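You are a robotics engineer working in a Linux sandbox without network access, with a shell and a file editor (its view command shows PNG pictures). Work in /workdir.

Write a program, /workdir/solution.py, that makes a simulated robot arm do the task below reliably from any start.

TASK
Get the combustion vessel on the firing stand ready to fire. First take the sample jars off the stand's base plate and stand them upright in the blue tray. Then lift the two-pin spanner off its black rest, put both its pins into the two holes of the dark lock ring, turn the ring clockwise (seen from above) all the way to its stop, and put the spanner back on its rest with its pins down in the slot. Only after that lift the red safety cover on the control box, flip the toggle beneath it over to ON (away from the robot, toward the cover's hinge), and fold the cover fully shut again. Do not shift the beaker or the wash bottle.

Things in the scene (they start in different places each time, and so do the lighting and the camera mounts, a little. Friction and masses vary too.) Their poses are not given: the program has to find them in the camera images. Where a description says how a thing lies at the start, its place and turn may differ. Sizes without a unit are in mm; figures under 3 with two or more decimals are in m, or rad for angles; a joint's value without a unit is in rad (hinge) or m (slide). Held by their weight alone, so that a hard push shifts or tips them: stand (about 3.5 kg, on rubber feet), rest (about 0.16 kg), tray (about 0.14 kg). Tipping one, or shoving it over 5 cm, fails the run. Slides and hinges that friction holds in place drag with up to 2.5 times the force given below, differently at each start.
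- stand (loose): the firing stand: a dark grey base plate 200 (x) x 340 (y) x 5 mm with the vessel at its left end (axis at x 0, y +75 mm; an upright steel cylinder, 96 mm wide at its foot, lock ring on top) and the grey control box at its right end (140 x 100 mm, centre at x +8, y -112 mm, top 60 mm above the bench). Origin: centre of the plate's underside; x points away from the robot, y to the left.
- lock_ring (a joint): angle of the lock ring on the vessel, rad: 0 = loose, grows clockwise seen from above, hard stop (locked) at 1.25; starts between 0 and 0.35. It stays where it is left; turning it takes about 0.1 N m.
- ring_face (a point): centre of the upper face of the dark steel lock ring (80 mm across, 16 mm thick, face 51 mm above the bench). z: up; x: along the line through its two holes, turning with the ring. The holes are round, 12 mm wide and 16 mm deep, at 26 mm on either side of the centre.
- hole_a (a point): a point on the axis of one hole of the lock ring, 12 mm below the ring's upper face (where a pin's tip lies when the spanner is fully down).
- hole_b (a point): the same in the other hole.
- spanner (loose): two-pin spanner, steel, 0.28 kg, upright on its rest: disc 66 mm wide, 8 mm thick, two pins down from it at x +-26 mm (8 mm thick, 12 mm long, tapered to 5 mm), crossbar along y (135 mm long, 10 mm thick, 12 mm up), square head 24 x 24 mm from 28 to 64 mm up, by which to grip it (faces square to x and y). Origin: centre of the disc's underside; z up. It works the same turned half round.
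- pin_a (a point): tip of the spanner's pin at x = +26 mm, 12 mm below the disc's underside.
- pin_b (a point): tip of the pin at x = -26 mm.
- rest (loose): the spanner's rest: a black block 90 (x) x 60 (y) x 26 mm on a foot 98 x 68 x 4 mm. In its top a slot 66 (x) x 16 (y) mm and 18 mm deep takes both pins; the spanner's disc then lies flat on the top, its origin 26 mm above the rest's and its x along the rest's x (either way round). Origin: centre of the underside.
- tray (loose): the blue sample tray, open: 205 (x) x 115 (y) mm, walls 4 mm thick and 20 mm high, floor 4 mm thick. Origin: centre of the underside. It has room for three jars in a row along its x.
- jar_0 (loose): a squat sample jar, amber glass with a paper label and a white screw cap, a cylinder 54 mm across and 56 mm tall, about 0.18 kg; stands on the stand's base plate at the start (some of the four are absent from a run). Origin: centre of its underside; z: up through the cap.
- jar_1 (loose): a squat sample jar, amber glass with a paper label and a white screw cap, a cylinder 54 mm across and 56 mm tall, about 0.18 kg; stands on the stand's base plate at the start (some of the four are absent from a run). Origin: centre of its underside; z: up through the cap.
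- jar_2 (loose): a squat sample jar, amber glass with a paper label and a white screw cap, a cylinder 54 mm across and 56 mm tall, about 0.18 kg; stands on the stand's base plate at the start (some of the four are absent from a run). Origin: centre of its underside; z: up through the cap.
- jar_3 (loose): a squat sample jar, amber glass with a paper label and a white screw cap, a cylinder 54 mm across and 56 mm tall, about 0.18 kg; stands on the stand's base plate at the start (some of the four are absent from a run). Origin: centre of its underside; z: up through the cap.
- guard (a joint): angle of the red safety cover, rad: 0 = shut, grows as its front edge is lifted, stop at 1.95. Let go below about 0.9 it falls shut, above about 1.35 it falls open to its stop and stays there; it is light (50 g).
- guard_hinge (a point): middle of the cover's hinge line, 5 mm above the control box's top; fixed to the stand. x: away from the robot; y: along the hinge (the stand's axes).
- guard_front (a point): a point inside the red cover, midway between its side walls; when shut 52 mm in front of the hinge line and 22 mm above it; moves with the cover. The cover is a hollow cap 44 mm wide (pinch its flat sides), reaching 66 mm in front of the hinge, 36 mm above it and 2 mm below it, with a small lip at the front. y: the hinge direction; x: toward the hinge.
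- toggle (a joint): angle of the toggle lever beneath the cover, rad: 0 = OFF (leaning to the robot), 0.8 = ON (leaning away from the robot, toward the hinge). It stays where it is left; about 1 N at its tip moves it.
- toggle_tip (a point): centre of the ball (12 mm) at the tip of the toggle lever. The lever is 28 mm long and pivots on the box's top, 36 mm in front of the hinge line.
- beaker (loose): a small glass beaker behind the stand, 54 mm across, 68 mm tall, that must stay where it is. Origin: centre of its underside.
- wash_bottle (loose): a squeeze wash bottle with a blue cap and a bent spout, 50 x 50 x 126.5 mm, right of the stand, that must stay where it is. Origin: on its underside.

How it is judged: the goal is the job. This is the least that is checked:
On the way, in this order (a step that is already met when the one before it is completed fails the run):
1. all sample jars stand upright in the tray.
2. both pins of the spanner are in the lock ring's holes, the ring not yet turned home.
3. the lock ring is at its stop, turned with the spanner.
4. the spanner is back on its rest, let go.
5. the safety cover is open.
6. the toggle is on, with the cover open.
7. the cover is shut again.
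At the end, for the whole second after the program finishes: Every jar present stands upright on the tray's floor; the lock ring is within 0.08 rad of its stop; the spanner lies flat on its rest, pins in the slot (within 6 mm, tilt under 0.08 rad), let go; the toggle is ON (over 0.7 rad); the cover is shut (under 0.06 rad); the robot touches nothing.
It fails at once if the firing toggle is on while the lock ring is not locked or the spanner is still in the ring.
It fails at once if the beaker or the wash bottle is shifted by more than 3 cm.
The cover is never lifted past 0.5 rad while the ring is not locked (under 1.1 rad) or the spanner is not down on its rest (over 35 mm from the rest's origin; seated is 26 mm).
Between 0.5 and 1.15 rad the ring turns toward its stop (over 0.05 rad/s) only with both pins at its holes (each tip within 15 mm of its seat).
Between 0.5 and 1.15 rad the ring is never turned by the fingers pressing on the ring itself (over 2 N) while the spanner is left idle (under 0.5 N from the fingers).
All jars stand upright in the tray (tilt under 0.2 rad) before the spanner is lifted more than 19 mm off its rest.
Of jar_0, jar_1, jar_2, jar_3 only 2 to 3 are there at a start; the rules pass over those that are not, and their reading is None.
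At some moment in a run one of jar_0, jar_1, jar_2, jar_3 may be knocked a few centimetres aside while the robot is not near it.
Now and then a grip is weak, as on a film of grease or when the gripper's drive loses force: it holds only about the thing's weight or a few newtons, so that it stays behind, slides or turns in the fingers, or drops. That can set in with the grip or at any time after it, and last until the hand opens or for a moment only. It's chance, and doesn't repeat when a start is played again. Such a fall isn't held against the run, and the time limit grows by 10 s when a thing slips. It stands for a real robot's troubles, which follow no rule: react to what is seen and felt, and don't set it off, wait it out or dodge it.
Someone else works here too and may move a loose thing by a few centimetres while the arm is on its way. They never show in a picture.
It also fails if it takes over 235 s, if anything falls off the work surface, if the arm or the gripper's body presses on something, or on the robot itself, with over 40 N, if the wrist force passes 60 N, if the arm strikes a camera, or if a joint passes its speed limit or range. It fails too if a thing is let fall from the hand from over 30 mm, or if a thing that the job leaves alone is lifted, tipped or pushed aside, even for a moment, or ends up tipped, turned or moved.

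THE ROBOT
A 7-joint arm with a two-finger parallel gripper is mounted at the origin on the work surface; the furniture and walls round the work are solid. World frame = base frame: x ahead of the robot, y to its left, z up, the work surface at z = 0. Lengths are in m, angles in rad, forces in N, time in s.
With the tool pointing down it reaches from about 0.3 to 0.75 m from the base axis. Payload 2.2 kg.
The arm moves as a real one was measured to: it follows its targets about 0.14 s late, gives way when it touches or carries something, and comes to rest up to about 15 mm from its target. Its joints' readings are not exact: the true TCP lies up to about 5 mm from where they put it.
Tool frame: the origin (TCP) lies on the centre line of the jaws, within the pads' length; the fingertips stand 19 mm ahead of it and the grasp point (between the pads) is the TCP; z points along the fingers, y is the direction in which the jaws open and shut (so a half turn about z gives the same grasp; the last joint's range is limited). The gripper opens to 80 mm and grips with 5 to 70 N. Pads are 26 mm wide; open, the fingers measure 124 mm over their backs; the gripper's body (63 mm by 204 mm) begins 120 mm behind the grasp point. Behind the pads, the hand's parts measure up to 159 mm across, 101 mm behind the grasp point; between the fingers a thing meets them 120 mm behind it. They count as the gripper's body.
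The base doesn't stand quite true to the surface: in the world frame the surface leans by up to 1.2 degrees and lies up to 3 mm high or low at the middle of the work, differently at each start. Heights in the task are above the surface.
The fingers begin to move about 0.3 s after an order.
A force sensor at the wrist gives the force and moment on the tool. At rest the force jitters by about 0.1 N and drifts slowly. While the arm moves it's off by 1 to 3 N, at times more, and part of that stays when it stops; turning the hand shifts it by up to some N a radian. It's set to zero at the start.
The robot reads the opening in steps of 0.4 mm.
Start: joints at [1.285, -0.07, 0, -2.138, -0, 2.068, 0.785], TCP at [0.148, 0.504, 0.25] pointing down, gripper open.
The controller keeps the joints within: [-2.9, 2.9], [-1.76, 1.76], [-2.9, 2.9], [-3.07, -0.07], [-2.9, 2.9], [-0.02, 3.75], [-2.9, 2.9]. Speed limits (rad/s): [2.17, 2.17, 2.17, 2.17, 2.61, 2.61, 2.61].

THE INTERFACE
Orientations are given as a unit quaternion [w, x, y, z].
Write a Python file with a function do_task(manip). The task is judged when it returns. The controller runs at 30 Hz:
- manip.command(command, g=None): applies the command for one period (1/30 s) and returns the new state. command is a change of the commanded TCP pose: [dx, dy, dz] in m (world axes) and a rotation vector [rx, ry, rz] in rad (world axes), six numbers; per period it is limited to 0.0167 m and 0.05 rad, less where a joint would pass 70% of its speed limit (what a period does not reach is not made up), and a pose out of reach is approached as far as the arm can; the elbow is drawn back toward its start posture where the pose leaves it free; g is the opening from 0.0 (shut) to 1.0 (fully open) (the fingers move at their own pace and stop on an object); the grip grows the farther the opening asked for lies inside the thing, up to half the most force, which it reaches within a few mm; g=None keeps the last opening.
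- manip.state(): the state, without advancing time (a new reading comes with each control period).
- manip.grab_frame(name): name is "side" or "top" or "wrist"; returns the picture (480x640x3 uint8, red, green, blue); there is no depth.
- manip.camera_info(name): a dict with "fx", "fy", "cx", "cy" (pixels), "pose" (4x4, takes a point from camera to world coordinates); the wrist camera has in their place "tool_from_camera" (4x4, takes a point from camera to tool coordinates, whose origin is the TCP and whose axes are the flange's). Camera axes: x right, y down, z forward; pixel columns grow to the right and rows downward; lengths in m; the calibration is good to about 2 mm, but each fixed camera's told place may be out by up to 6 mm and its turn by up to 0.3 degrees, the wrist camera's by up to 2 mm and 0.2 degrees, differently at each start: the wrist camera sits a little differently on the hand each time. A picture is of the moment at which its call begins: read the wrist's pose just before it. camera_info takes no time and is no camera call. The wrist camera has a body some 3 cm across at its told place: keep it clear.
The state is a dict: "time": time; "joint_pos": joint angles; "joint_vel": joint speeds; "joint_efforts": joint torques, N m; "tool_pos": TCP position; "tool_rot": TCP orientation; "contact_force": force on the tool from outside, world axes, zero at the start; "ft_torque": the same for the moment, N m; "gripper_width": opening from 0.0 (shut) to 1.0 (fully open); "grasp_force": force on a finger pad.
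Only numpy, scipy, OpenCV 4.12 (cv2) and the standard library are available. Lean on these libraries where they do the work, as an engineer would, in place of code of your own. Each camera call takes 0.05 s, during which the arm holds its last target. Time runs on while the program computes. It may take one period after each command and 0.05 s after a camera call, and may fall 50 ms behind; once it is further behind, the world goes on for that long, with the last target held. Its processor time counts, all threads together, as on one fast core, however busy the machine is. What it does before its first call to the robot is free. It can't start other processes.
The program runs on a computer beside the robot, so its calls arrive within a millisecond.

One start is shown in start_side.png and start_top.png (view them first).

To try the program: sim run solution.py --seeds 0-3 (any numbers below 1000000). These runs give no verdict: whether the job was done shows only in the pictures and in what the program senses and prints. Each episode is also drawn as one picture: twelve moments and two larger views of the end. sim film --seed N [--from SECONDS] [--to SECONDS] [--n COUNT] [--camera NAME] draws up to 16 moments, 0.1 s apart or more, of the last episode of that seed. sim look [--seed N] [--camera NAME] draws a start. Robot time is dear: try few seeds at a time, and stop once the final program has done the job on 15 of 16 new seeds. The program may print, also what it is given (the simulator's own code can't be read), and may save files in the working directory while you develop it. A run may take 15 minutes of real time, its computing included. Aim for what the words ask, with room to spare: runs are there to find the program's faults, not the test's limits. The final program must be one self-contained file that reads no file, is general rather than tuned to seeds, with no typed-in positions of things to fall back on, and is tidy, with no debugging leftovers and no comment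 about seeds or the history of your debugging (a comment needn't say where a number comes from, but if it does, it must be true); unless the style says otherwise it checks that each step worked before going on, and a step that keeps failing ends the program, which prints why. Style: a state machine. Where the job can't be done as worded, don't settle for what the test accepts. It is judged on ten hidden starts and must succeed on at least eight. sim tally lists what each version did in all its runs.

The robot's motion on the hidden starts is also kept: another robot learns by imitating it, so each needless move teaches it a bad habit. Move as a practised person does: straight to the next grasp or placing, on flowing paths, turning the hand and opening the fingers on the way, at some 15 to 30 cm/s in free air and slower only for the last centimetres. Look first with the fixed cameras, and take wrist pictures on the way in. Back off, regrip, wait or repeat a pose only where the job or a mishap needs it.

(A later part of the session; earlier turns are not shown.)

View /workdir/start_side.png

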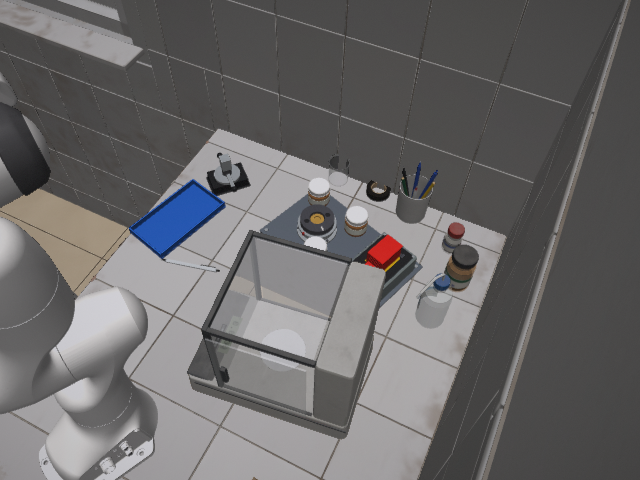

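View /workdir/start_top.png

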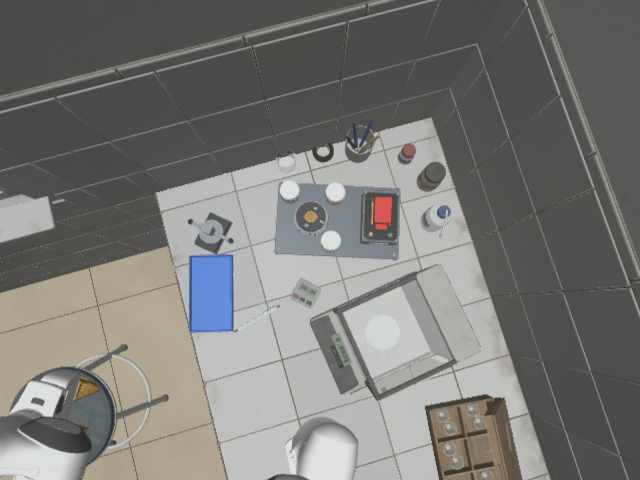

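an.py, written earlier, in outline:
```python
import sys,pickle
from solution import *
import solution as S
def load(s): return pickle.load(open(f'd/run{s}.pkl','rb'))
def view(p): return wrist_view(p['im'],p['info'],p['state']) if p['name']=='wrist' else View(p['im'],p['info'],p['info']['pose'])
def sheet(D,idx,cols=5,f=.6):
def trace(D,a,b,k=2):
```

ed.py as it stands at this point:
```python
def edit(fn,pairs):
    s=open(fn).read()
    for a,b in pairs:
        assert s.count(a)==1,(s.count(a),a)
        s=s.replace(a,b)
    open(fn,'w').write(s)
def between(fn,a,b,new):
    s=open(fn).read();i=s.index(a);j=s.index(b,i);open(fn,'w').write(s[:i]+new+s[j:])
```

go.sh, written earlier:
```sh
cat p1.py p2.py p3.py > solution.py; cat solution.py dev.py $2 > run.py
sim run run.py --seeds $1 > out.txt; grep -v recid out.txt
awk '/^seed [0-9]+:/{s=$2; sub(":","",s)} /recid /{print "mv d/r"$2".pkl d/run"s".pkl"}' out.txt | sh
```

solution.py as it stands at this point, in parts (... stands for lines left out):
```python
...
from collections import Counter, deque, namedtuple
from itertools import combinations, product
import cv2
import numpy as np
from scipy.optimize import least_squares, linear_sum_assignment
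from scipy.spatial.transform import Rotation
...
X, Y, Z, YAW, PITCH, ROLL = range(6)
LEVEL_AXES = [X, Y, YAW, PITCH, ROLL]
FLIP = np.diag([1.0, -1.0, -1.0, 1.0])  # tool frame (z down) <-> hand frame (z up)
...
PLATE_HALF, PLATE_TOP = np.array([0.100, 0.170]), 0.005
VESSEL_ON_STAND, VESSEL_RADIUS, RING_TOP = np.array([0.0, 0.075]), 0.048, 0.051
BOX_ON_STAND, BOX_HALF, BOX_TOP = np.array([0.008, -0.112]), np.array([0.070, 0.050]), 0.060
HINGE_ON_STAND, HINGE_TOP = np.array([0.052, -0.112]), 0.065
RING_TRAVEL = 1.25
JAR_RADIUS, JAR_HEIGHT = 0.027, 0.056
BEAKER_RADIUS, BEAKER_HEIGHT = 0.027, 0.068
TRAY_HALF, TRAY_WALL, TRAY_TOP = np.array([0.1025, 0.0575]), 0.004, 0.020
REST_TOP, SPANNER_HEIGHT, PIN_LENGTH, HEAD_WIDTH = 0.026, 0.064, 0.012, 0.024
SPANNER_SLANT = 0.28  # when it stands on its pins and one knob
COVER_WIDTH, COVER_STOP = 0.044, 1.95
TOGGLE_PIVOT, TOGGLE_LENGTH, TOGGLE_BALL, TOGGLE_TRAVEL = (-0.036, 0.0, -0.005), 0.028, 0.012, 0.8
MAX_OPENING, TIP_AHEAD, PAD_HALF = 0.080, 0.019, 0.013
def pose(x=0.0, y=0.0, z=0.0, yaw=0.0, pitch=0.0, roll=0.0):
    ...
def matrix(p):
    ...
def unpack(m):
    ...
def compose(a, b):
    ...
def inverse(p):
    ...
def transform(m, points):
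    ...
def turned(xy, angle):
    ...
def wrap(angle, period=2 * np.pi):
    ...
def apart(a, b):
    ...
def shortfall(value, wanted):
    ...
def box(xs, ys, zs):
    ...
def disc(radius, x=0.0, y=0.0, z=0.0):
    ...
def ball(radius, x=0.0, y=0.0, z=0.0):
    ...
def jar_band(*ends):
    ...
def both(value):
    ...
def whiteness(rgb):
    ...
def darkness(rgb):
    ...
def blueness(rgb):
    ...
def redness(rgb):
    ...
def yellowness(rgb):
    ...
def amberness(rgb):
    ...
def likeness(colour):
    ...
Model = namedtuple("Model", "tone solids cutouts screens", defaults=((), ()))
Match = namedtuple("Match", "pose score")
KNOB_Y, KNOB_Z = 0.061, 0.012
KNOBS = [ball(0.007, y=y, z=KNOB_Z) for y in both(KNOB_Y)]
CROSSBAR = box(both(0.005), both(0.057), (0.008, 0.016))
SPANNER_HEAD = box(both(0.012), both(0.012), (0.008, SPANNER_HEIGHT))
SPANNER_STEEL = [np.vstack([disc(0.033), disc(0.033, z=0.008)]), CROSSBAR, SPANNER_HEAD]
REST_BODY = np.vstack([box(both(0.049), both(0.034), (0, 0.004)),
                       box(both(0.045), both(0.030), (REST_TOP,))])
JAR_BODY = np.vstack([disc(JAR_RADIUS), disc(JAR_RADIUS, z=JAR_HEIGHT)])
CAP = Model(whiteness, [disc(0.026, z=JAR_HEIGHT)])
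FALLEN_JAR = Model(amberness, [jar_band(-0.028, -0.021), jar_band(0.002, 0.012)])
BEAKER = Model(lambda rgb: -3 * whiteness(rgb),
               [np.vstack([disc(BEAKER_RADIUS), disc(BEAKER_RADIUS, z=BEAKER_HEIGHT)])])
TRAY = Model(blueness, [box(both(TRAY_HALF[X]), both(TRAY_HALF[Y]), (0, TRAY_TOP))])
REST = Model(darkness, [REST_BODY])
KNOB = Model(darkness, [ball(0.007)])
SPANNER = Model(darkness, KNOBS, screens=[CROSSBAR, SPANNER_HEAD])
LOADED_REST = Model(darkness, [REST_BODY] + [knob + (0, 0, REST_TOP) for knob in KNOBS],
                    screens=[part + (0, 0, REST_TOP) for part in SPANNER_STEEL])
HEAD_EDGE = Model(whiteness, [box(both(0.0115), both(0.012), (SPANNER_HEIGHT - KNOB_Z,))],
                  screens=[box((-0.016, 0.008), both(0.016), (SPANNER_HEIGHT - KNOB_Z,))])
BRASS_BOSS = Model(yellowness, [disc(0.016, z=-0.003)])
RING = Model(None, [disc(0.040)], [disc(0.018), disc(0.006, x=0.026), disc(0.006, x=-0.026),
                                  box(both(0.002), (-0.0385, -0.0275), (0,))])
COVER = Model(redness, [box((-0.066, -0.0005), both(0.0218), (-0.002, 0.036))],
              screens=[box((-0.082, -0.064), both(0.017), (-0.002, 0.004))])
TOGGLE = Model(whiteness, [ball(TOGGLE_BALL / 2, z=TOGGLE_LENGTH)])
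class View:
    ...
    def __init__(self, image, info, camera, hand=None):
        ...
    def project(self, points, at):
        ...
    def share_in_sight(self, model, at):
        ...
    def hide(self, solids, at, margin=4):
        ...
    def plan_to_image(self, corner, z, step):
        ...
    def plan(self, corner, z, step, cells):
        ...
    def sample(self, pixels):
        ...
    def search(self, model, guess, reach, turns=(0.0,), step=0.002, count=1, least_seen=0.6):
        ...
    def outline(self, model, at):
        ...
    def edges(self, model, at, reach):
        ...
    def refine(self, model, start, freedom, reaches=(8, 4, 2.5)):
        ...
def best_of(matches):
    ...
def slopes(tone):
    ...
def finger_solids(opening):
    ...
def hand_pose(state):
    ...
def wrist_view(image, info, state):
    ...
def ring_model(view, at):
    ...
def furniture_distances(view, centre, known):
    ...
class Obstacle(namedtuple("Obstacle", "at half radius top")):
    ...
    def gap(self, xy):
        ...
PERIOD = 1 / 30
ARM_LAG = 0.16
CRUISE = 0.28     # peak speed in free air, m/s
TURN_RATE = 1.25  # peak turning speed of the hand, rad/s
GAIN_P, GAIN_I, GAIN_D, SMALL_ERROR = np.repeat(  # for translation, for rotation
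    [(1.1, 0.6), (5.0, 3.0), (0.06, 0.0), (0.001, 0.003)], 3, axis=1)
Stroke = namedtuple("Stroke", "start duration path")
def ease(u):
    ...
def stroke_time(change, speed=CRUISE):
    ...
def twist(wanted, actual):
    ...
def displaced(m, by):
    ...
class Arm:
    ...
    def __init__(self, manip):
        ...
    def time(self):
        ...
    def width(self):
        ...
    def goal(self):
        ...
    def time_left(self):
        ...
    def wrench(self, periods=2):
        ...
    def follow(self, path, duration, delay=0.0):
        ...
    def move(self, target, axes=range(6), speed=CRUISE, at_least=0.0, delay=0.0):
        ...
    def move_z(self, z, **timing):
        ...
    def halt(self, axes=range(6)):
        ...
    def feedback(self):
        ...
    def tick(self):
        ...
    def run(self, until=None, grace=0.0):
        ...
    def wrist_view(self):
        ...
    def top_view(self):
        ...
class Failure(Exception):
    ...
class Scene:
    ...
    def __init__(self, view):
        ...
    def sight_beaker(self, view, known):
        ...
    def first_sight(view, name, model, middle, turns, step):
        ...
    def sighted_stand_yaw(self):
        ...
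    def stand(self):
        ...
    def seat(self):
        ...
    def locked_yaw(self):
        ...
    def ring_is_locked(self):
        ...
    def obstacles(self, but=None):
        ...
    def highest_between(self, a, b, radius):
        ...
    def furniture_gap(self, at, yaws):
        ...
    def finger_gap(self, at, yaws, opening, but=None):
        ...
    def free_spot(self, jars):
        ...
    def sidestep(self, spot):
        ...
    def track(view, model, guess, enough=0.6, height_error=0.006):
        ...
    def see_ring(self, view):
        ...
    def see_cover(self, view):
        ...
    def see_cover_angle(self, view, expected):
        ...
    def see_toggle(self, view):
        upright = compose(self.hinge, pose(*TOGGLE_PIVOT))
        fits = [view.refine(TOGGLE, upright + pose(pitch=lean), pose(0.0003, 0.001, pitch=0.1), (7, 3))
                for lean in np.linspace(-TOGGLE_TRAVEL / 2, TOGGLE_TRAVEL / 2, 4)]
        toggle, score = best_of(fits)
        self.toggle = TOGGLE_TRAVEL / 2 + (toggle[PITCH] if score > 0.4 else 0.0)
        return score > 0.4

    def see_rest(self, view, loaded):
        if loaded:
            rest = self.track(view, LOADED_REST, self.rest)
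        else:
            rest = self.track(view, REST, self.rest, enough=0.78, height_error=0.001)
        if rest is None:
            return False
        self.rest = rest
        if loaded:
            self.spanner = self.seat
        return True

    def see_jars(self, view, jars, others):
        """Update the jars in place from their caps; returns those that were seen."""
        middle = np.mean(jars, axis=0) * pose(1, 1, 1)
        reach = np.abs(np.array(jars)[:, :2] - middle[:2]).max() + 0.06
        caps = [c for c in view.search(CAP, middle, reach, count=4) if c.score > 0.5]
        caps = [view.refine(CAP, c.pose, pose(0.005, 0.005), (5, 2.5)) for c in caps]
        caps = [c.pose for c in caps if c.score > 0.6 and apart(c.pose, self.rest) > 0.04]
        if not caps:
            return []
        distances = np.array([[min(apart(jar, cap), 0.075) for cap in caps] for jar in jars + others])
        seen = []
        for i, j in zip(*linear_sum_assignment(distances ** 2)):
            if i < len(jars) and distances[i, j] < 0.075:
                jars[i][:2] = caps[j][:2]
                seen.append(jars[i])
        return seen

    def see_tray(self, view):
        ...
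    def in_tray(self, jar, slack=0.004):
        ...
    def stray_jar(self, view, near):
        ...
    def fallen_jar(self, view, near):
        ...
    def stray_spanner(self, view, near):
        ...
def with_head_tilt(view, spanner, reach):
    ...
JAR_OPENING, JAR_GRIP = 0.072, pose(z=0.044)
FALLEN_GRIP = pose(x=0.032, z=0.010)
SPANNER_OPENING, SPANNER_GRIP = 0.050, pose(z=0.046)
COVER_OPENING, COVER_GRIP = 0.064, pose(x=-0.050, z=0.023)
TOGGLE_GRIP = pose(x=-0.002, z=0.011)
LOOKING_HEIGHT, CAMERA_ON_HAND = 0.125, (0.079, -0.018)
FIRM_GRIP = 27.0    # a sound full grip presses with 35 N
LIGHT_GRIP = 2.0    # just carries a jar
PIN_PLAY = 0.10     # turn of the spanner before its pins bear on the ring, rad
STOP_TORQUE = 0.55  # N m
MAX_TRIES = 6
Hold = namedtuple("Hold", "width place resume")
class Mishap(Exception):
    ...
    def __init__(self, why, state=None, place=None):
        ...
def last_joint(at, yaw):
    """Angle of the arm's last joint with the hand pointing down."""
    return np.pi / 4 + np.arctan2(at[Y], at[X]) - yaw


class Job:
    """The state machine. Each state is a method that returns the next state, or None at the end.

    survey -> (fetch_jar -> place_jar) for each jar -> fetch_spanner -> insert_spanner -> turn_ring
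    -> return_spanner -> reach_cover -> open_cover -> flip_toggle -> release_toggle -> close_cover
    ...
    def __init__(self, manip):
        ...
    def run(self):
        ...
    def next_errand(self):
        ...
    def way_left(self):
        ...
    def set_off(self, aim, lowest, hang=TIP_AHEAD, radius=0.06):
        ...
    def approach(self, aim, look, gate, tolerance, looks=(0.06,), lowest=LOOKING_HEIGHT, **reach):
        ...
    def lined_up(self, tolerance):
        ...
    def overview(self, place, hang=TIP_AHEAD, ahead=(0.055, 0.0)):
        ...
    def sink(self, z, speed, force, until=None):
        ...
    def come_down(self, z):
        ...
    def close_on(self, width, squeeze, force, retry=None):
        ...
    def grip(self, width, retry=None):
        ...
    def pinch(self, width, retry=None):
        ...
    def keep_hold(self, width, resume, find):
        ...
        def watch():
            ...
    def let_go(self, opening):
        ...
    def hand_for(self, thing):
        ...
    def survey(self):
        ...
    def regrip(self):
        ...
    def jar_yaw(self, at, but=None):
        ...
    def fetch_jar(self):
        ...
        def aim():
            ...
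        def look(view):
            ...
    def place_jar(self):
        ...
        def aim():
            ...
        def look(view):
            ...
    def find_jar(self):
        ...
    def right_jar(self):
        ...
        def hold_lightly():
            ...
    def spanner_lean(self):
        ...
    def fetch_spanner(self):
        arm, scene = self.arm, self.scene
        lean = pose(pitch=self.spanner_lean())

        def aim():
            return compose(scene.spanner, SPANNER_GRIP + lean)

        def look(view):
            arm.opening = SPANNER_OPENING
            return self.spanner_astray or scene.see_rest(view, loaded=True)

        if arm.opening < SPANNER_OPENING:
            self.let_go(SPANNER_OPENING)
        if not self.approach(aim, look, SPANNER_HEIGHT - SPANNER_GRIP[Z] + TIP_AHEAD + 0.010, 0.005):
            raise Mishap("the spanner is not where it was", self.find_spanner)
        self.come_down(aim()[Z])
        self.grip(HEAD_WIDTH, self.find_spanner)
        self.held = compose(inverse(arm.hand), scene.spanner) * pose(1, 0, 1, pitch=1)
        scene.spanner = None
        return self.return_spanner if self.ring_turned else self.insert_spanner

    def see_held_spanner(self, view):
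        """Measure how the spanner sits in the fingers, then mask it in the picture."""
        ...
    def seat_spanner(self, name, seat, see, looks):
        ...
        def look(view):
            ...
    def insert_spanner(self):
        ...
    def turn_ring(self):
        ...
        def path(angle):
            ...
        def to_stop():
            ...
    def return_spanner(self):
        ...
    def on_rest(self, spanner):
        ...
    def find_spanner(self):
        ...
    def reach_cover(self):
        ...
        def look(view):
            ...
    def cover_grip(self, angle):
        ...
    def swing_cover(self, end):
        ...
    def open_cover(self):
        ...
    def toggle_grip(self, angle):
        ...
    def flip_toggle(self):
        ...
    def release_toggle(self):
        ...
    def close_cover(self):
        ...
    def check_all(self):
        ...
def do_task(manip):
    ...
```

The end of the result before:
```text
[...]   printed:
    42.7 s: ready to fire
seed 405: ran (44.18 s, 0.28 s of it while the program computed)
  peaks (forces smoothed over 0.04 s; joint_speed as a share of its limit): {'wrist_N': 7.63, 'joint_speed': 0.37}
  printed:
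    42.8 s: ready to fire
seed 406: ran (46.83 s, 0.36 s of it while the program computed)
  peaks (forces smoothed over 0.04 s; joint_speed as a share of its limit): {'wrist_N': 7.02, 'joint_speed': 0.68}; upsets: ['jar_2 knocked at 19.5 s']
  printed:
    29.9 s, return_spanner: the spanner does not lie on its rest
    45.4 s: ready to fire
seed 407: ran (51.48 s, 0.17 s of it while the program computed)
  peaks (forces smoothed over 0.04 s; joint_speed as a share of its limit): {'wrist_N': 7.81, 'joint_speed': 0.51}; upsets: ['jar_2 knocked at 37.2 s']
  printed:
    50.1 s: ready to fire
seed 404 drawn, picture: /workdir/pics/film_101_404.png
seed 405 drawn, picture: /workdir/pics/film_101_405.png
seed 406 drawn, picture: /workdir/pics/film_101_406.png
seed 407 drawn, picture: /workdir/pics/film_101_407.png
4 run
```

```bash
cd /workdir && sed -i "s/return_spanner/reach_cover/" hq.py; sh go.sh 406 hq.py; python3 an.py 406 | grep -v -e CAP -e TRAY -e KNOB -e RING;python3 -c "
from an import *
D=load(406);sheet(D,[i for i,p in enumerate(D['pics']) if 'spanner' in p['phase']],4,.75)"; md5sum solution.py
```

View /workdir/pics/a.png

```text
seed 406: ran (34.79 s, 0.33 s of it while the program computed)
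  peaks (forces smoothed over 0.04 s; joint_speed as a share of its limit): {'wrist_N': 7.16, 'joint_speed': 0.68}; upsets: ['jar_2 knocked at 19.6 s']
  printed:
    31.0 s, return_spanner: the pins did not go into the rest
    Stopped: test over
    end 33.4
seed 406 drawn, picture: /workdir/pics/film_102_406.png
1 run
0.00 survey
0.28 fetch_jar
5.66 place_jar
9.29 touch 16.8 mm above target; off [ 0.   0.   0.  -0.  -2.6  0.5]
9.74 fetch_jar
13.61 place_jar
17.68 touch 17.8 mm above target; off [ 0.   0.   0.  -0.6 -2.4  1. ]
18.12 fetch_spanner
20.93 insert_spanner
23.99 touch 14.0 mm above target; off [ 0.   0.   0.   1.8 -1.5  0.2]
23.99 turn_ring
26.36 return_spanner
29.64 touch 19.8 mm above target; off [ 0.   0.   0.   1.5 -2.5 -3.8]
31.09 return_spanner
32.94 touch 16.3 mm above target; off [ 0.   0.   0.   3.8 -2.1 -1. ]
33.39 reach_cover
0 0.0 LOADED_REST [561.  280.4   0.    4.5   0.    0. ] 1.00
0 0.0 BRASS_BOSS [571.1  11.6  51.    0.    0.    0. ] 1.00
0 0.0 COVER [ 667.5 -158.2   65.   242.5    0.     0. ] 1.00
11 19.3 LOADED_REST [563.6 276.9  -3.9  11.3   0.    0. ] 0.87
11 19.3 LOADED_REST [567.1 276.8  -5.7  -0.    0.    0. ] 0.96
12 19.6 LOADED_REST [561.5 276.5  -7.8   8.2   0.    0. ] 0.81
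12 19.6 LOADED_REST [561.5 276.5  -7.7   8.1   0.    0. ] 0.81
13 22.3 SPANNER [564.9 137.9  89.9 -43.5   4.2  -0.8] 0.76
13 22.3 HEAD_EDGE [564.9 137.9 101.9 -43.5  35.7  -0.8] 1.00
14 22.6 SPANNER [565.1  76.4  86.7 -66.4  32.7   1. ] 1.00
14 22.6 HEAD_EDGE [565.5  76.3  98.7 -66.4  31.2   1. ] 1.00
15 22.9 SPANNER [568.9  28.5  85.7 -84.5  14.6   0.7] 1.00
15 22.9 HEAD_EDGE [569.1  28.5  97.7 -84.5  16.6   0.7] 1.00
16 28.6 SPANNER [563.  258.8  84.7 -99.   -1.3   0.1] 1.00
16 28.6 HEAD_EDGE [562.9 258.8  96.7 -99.   -4.    0.1] 1.00
16 28.6 REST [559.8 279.1  -8.3  10.2   0.    0. ] 0.98
17 31.0 SPANNER [502.8 274.9 189.7  12.6  33.6  -1.8] 1.00
17 31.0 HEAD_EDGE [503.2 274.9 201.7  12.6  41.4  -1.8] 1.00
17 31.0 REST [561.3 276.1  -3.2   0.8   0.    0. ] 1.00
18 31.7 SPANNER [533.9 277.1 154.1  -6.3  18.5  12.6] 1.00
18 31.7 HEAD_EDGE [534.2 276.9 166.1  -6.3  17.5  12.6] 1.00
18 31.7 REST [561.7 276.3  -4.3   1.    0.    0. ] 1.00
19 33.3 SPANNER [562.  276.   25.6   5.4   0.    0. ] 1.00
0b8d9fad9e74b58ffd22ac005c6fe0e3  solution.py
```

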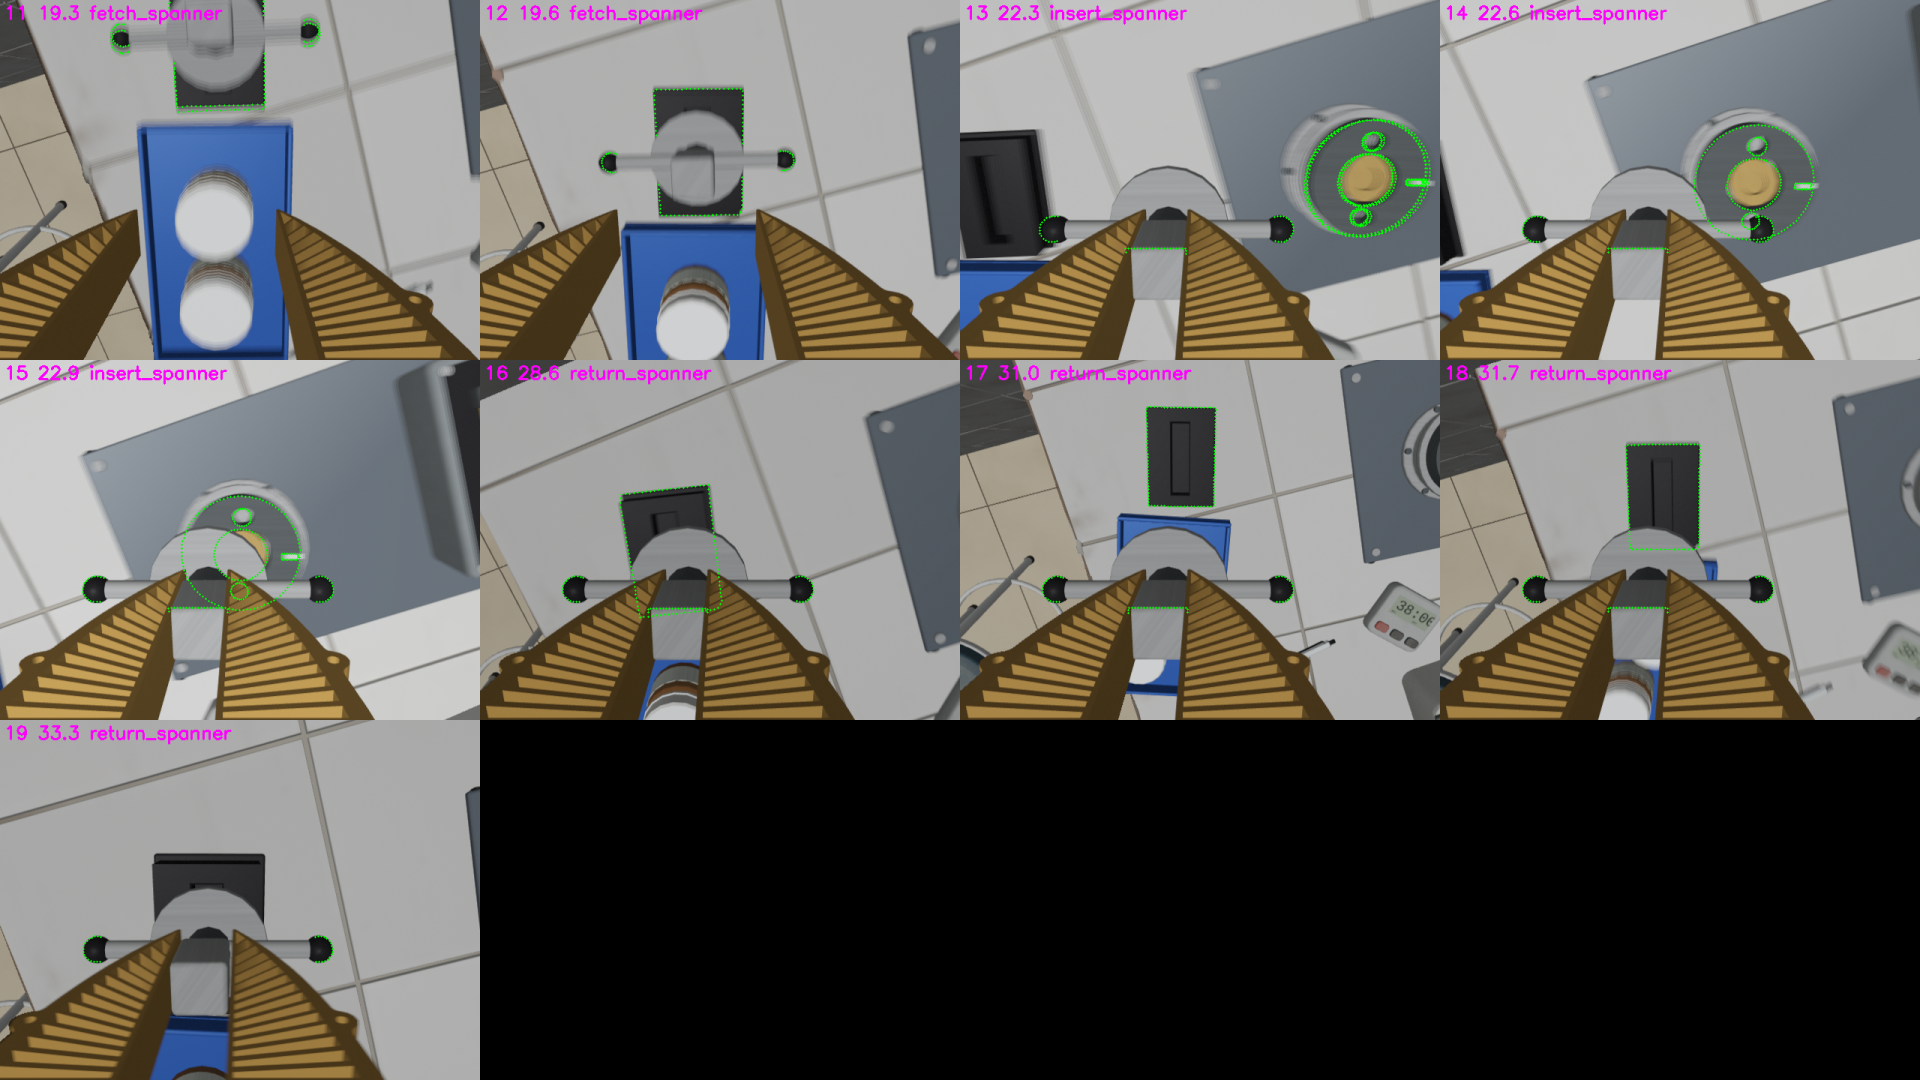

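```bash
cd /workdir && cat > e20.py <<'EOF'
from ed import *
edit('p4.py',[('''pose(1, 0, 1, pitch=1)
        scene.spanner = None
''','''pose(1, 0, 1, pitch=1)
        self.see_held_spanner(arm.wrist_view())
        if not self.spanner_astray:  # with the hand at rest, this picture gives the seat's height best
            scene.rest[Z] = compose(arm.hand, self.held)[Z] - REST_TOP
        scene.spanner = None
''')])
EOF
python3 e20.py; sh go.sh 406 hq.py; python3 an.py 406 | grep -e touch -e SPANNER -e 'REST'; md5sum solution.py
```

```text
seed 406: ran (34.95 s, 0.5 s of it while the program computed)
  peaks (forces smoothed over 0.04 s; joint_speed as a share of its limit): {'wrist_N': 7.04, 'joint_speed': 0.68}; upsets: ['jar_2 knocked at 19.6 s']
  printed:
    31.1 s, return_spanner: the pins did not go into the rest
    Stopped: test over
    end 33.5
seed 406 drawn, picture: /workdir/pics/film_103_406.png
1 run
9.31 touch 16.7 mm above target; off [ 0.   0.   0.  -0.1 -2.2  0.5]
17.72 touch 18.3 mm above target; off [ 0.   0.   0.  -0.4 -0.8  0.2]
24.00 touch 13.9 mm above target; off [ 0.   0.   0.   4.9 -1.4  0.4]
29.72 touch 19.6 mm above target; off [ 0.   0.   0.   2.  -4.2 -3.6]
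33.05 touch 15.4 mm above target; off [ 0.   0.   0.   2.3 -4.   0.1]
0 0.0 LOADED_REST [561.  280.4   0.    4.5   0.    0. ] 1.00
11 19.3 LOADED_REST [563.8 277.1  -4.8  15.2   0.    0. ] 0.85
11 19.3 LOADED_REST [567.1 276.8  -5.4   0.4   0.    0. ] 0.94
12 19.6 LOADED_REST [561.7 276.7  -7.1   7.8   0.    0. ] 0.86
12 19.6 LOADED_REST [561.5 276.5  -7.5   7.4   0.    0. ] 0.81
13 21.0 SPANNER [561.7 275.8  25.7  10.4  -0.    1.9] 1.00
14 22.4 SPANNER [564.7 137.8  90.1 -32.8  19.2  -1.1] 0.73
15 22.7 SPANNER [566.2  69.4  86.1 -64.1  19.4   0.6] 0.94
16 22.9 SPANNER [568.7  27.7  85.8 -87.5   3.    1.3] 1.00
17 28.6 SPANNER [563.3 259.1  85.5 -98.8  -1.7   0.5] 1.00
17 28.6 REST [559.9 279.1  -8.1   8.8   0.    0. ] 1.00
18 31.1 SPANNER [502.9 274.8 189.2  12.7  32.6  -2. ] 1.00
18 31.1 REST [561.3 276.1  -3.2   0.9   0.    0. ] 1.00
19 31.7 SPANNER [534.1 277.2 153.5  -7.9  17.4  12.5] 1.00
19 31.7 REST [561.7 276.4  -4.2  -0.6   0.    0. ] 1.00
20 33.5 SPANNER [562.1 276.2  25.7   2.5   0.    0. ] 1.00
e861c28a962820cec0448f50eb7cbc4f  solution.py
```

```bash
cd /workdir && cat > e21.py <<'EOF'
from ed import *
between('p3.py','    def see_rest','    def see_jars','''    def see_rest(self, view, loaded):
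        """Measure the rest; when it is empty, its height stays as found with the spanner on it."""
        if loaded:
            rest = self.track(view, LOADED_REST, self.rest)
        else:
            rest = self.track(view, REST, self.rest, enough=0.78, height_error=0.001)
        if rest is None:
            return False
        if loaded:
            self.rest = rest
            self.spanner = self.seat
        else:
            self.rest[LEVEL_AXES] = rest[LEVEL_AXES]
        return True

''')
EOF
python3 e21.py; sh go.sh 406 hq.py; python3 an.py 406 | grep -e touch -e SPANNER -e 'REST'; md5sum solution.py
```

```text
seed 406: ran (31.64 s, 0.36 s of it while the program computed)
  peaks (forces smoothed over 0.04 s; joint_speed as a share of its limit): {'wrist_N': 7.05, 'joint_speed': 0.68}; upsets: ['jar_2 knocked at 19.6 s']
  printed:
    Stopped: test over
    end 30.2
seed 406 drawn, picture: /workdir/pics/film_104_406.png
1 run
9.32 touch 16.8 mm above target; off [ 0.   0.   0.  -0.  -2.6  0.5]
17.70 touch 18.0 mm above target; off [ 0.   0.   0.  -0.6 -2.6  1. ]
23.88 touch 14.0 mm above target; off [ 0.   0.   0.   4.2 -1.9  0.7]
29.73 touch 12.0 mm above target; off [ 0.   0.   0.   2.8 -3.9 -2.9]
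0 0.0 LOADED_REST [561.  280.4   0.    4.5   0.    0. ] 1.00
11 19.3 LOADED_REST [563.5 276.9  -4.    9.7   0.    0. ] 0.91
12 19.6 LOADED_REST [561.7 276.8  -8.   10.8   0.    0. ] 0.82
12 19.6 LOADED_REST [561.7 276.8  -8.   10.8   0.    0. ] 0.82
13 20.9 SPANNER [561.7 275.7  25.7  12.3  -0.    1.9] 1.00
14 22.3 SPANNER [564.5 137.8  90.1 -34.6  19.5  -0.6] 0.72
15 22.6 SPANNER [565.3  77.1  86.8 -60.9  20.1   1.1] 1.00
16 22.9 SPANNER [568.6  28.3  86.1 -86.3   3.1   1.3] 0.97
17 28.5 SPANNER [563.4 259.1  86.1 -97.3  -1.7   0.5] 1.00
17 28.5 REST [560.  278.9  -7.5   8.4   0.    0. ] 0.98
18 30.1 SPANNER [560.9 278.5  25.7  10.4   0.    0. ] 1.00
d759b5142cd7165287f7328b0cc7051f  solution.py
```

```bash
cd /workdir && python3 -c "
from an import *
D=load(406);L=D['log'];V=np.abs([l['joint_vel'] for l in L])/[2.17,2.17,2.17,2.17,2.61,2.61,2.61];i=V.max(1).argmax();t=L[i]['time'];print(t,L[i]['phase'],V[i],L[i]['joint_pos']);trace(D,t-.6,t+1.2,4);print(np.abs([l['trim'] for l in L]).max(0))"; sim run solution.py --seeds 500-503
```

```text
7.3167 place_jar [0.139  0.0244 0.1156 0.041  0.0141 0.0139 0.678 ] [ 0.2483  0.0803 -0.0278 -2.3588  0.0031  2.4377  0.2046]
6.72 place_ja 0 [ 538.4  -28.8  106.3 1411.4   -0.5    7. ] [  -9.2   28.2    2.  -114.4    0.5   -7. ] [-0.7 -1.  -2.2] -0.00 w51.2 g44.0 F34.9
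6.85 place_ja 0 [ 531.    -3.9  106.8 1304.6    3.3   11.2] [ -10.9   32.4    1.5 -139.4   -3.3  -11.2] [-0.5 -0.8 -2.9] 0.02 w51.2 g44.0 F34.9
6.98 place_ja 0 [ 522.5   25.5  108.6 1176.7    3.1    6.2] [ -12.6   35.5   -0.4 -159.1   -3.1   -6.2] [-0.7 -0.  -2. ] 0.01 w51.2 g44.0 F34.9
7.12 place_ja 0 [ 511.1   58.1  109.1 1032.2    1.7    2.9] [ -12.1   37.7   -0.8 -172.    -1.7   -2.9] [-0.4  0.4 -1.7] 0.01 w51.2 g44.0 F34.9
7.25 place_ja 0 [499.6  92.9 108.5 877.7   1.4   1.3] [ -11.6   38.2   -0.2 -177.6   -1.4   -1.3] [ 0.7 -1.4 -0.9] 0.02 w51.2 g44.0 F34.9
7.38 place_ja 0 [488.4 128.4 108.  719.6   1.2   0.2] [ -11.1   37.     0.3 -175.3   -1.2   -0.2] [ 0.4 -0.9 -3. ] 0.01 w51.2 g44.0 F34.9
7.52 place_ja 0 [477.2 162.9 108.3 565.1   0.6  -0.2] [  -9.9   34.4   -0.  -165.5   -0.6    0.2] [ 0.3 -0.6 -2.1] 0.00 w51.2 g44.0 F34.9
7.65 place_ja 0 [465.7 194.4 108.5 420.5  -0.8  -0.6] [  -7.2   31.    -0.2 -148.6    0.8    0.6] [ 1.4  0.9 -1.4] 0.00 w51.2 g44.0 F34.9
7.83 place_ja 0 [451.6 227.9 109.3 266.3  -3.4  -0.4] [  -1.4   23.9   -1.  -113.6    3.4    0.4] [-1.  -0.4 -2.1] 0.00 w51.2 g44.0 F34.9
7.97 place_ja 0 [446.3 248.1 111.7 164.5 -10.3   1.5] [ -1.8  21.1  -4.2 -87.9  10.3  -1.5] [-0.5  0.7 -1.6] -0.00 w51.2 g44.0 F34.9
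8.10 place_ja 0 [441.5 263.3 109.3  92.7  -8.2   2. ] [ -0.9  17.4  -8.8 -65.2   8.2  -2. ] [-0.6  0.  -0.7] -0.01 w51.2 g44.0 F34.9
8.28 place_ja 0 [437.2 279.4 100.4  30.8   2.   -2.1] [  1.5   6.9 -13.5 -28.7  -2.    2.1] [ 0.   0.5 -1.2] 0.00 w51.2 g44.0 F34.9
8.42 place_ja 0 [437.4 283.9  89.5   7.9   2.3  -1.3] [  1.6   1.  -12.   -7.9  -2.3   1.3] [ 0.4  0.9 -2.3] -0.01 w51.2 g44.0 F34.9
[0.0113 0.0074 0.0153 0.0255 0.0289 0.0203]
seed 500: ran (44.53 s, 0.23 s of it while the program computed)
  peaks (forces smoothed over 0.04 s; joint_speed as a share of its limit): {'wrist_N': 8.18, 'joint_speed': 0.41}; upsets: ['tray was moved 22 mm at 2.3 s']
  printed:
    43.1 s: ready to fire
seed 501: ran (26.0 s, 1.05 s of it while the program computed)
  peaks (forces smoothed over 0.04 s; joint_speed as a share of its limit): {'wrist_N': 4.72, 'joint_speed': 0.45}; upsets: ['jar_3 knocked at 10.2 s']
  printed:
    11.7 s, fetch_jar: the jar is not where it was
    18.6 s, fetch_jar: the jar is not where it was
    Stopped: a jar is missing and is not to be seen anywhere
seed 502: ran (51.18 s, 0.4 s of it while the program computed)
  peaks (forces smoothed over 0.04 s; joint_speed as a share of its limit): {'wrist_N': 7.05, 'joint_speed': 0.44}; upsets: ['tray was moved 20 mm at 2.2 s', 'jar_0 knocked at 42.1 s']
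  printed:
    5.1 s, place_jar: the grip is weak
    49.8 s: ready to fire
seed 503: ran (51.97 s, 0.4 s of it while the program computed)
  peaks (forces smoothed over 0.04 s; joint_speed as a share of its limit): {'wrist_N': 9.78, 'joint_speed': 0.61}; upsets: ['jar_3 knocked at 42.1 s']
  printed:
    50.6 s: ready to fire
seed 500 drawn, picture: /workdir/pics/film_108_500.png
seed 501 drawn, picture: /workdir/pics/film_108_501.png
seed 502 drawn, picture: /workdir/pics/film_108_502.png
seed 503 drawn, picture: /workdir/pics/film_108_503.png
4 run
```

```bash
cd /workdir && sed -i "s/reach_cover/fetch_spanner/" hq.py; sh go.sh 501 hq.py; python3 an.py 501 | grep -v -e TRAY -e KNOB -e RING | grep -v ' 0\.[0-4].$'
```

View /workdir/pics/a.png

```text
seed 501: ran (27.52 s, 1.13 s of it while the program computed)
  peaks (forces smoothed over 0.04 s; joint_speed as a share of its limit): {'wrist_N': 4.84, 'joint_speed': 0.46}; upsets: ['jar_3 knocked at 10.2 s']
  printed:
    5.5 s, place_jar: the grip is weak
    13.1 s, fetch_jar: the jar is not where it was
    20.0 s, fetch_jar: the jar is not where it was
    Stopped: a jar is missing and is not to be seen anywhere
    end 26.1
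seed 501 drawn, picture: /workdir/pics/film_109_501.png
1 run
0.00 survey
0.33 fetch_jar
5.27 place_jar
5.50 regrip
6.60 place_jar
10.38 touch 4.5 mm above target; off [ 0.   0.   0.   0.7 -3.8 -0.2]
10.83 fetch_jar
13.13 find_jar
18.66 fetch_jar
20.09 find_jar
0 0.0 LOADED_REST [559.  288.9   0.  151.1   0.    0. ] 1.00
0 0.0 BRASS_BOSS [598.8  18.8  51.    0.    0.    0. ] 1.00
0 0.0 COVER [ 594.6 -175.8   65.  -302.4    0.     0. ] 1.00
1 3.5 CAP [525.8 -39.9   5.    0.    0.    0. ] 0.91
1 3.5 CAP [606.3 -82.5   5.    0.    0.    0. ] 0.68
2 4.0 CAP [608.7 -87.2  -0.1   0.    0.    0. ] 0.81
2 4.0 CAP [527.  -41.2  -0.1   0.    0.    0. ] 0.70
7 13.1 CAP [608.6 -91.1  -0.1   0.    0.    0. ] 0.74
8 14.5 CAP [709.8 116.5  -0.1   0.    0.    0. ] 0.88
9 17.1 CAP [461.2 281.9  -6.4   0.    0.    0. ] 0.74
9 17.1 CAP [460.9 281.6  -0.1   0.    0.    0. ] 0.97
9 17.1 CAP [292.3 403.7  -0.1   0.    0.    0. ] 0.65
9 17.1 CAP [311.8 386.5  49.9   0.    0.    0. ] 0.73
10 18.6 CAP [461.6 284.   -5.9   0.    0.    0. ] 0.95
10 18.6 CAP [463.9 277.   -0.1   0.    0.    0. ] 0.61
10 18.6 CAP [552.  248.2  49.9   0.    0.    0. ] 0.72
11 19.5 CAP [473.  272.3  24.9   0.    0.    0. ] 0.75
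12 20.0 CAP [480.5 281.2  24.9   0.    0.    0. ] 0.78
12 20.0 CAP [571.6 282.4  24.9   0.    0.    0. ] 0.60
13 21.5 CAP [462.3 284.1  -5.7   0.    0.    0. ] 0.97
13 21.5 CAP [464.2 283.1  -0.1   0.    0.    0. ] 0.93
13 21.5 CAP [563.4 274.   49.9   0.    0.    0. ] 0.75
14 22.9 CAP [462.6 283.1  -6.1   0.    0.    0. ] 0.88
14 22.9 CAP [461.6 283.2  -0.1   0.    0.    0. ] 0.89
15 24.5 CAP [462.2 284.5  -5.4   0.    0.    0. ] 1.00
15 24.5 CAP [464.9 278.9  -0.1   0.    0.    0. ] 0.65
15 24.5 CAP [476.6 260.9  49.9   0.    0.    0. ] 0.65
16 25.9 CAP [609.4 -89.3  -0.1   0.    0.    0. ] 0.93
16 25.9 CAP [612.7 -69.   49.9   0.    0.    0. ] 0.52
```

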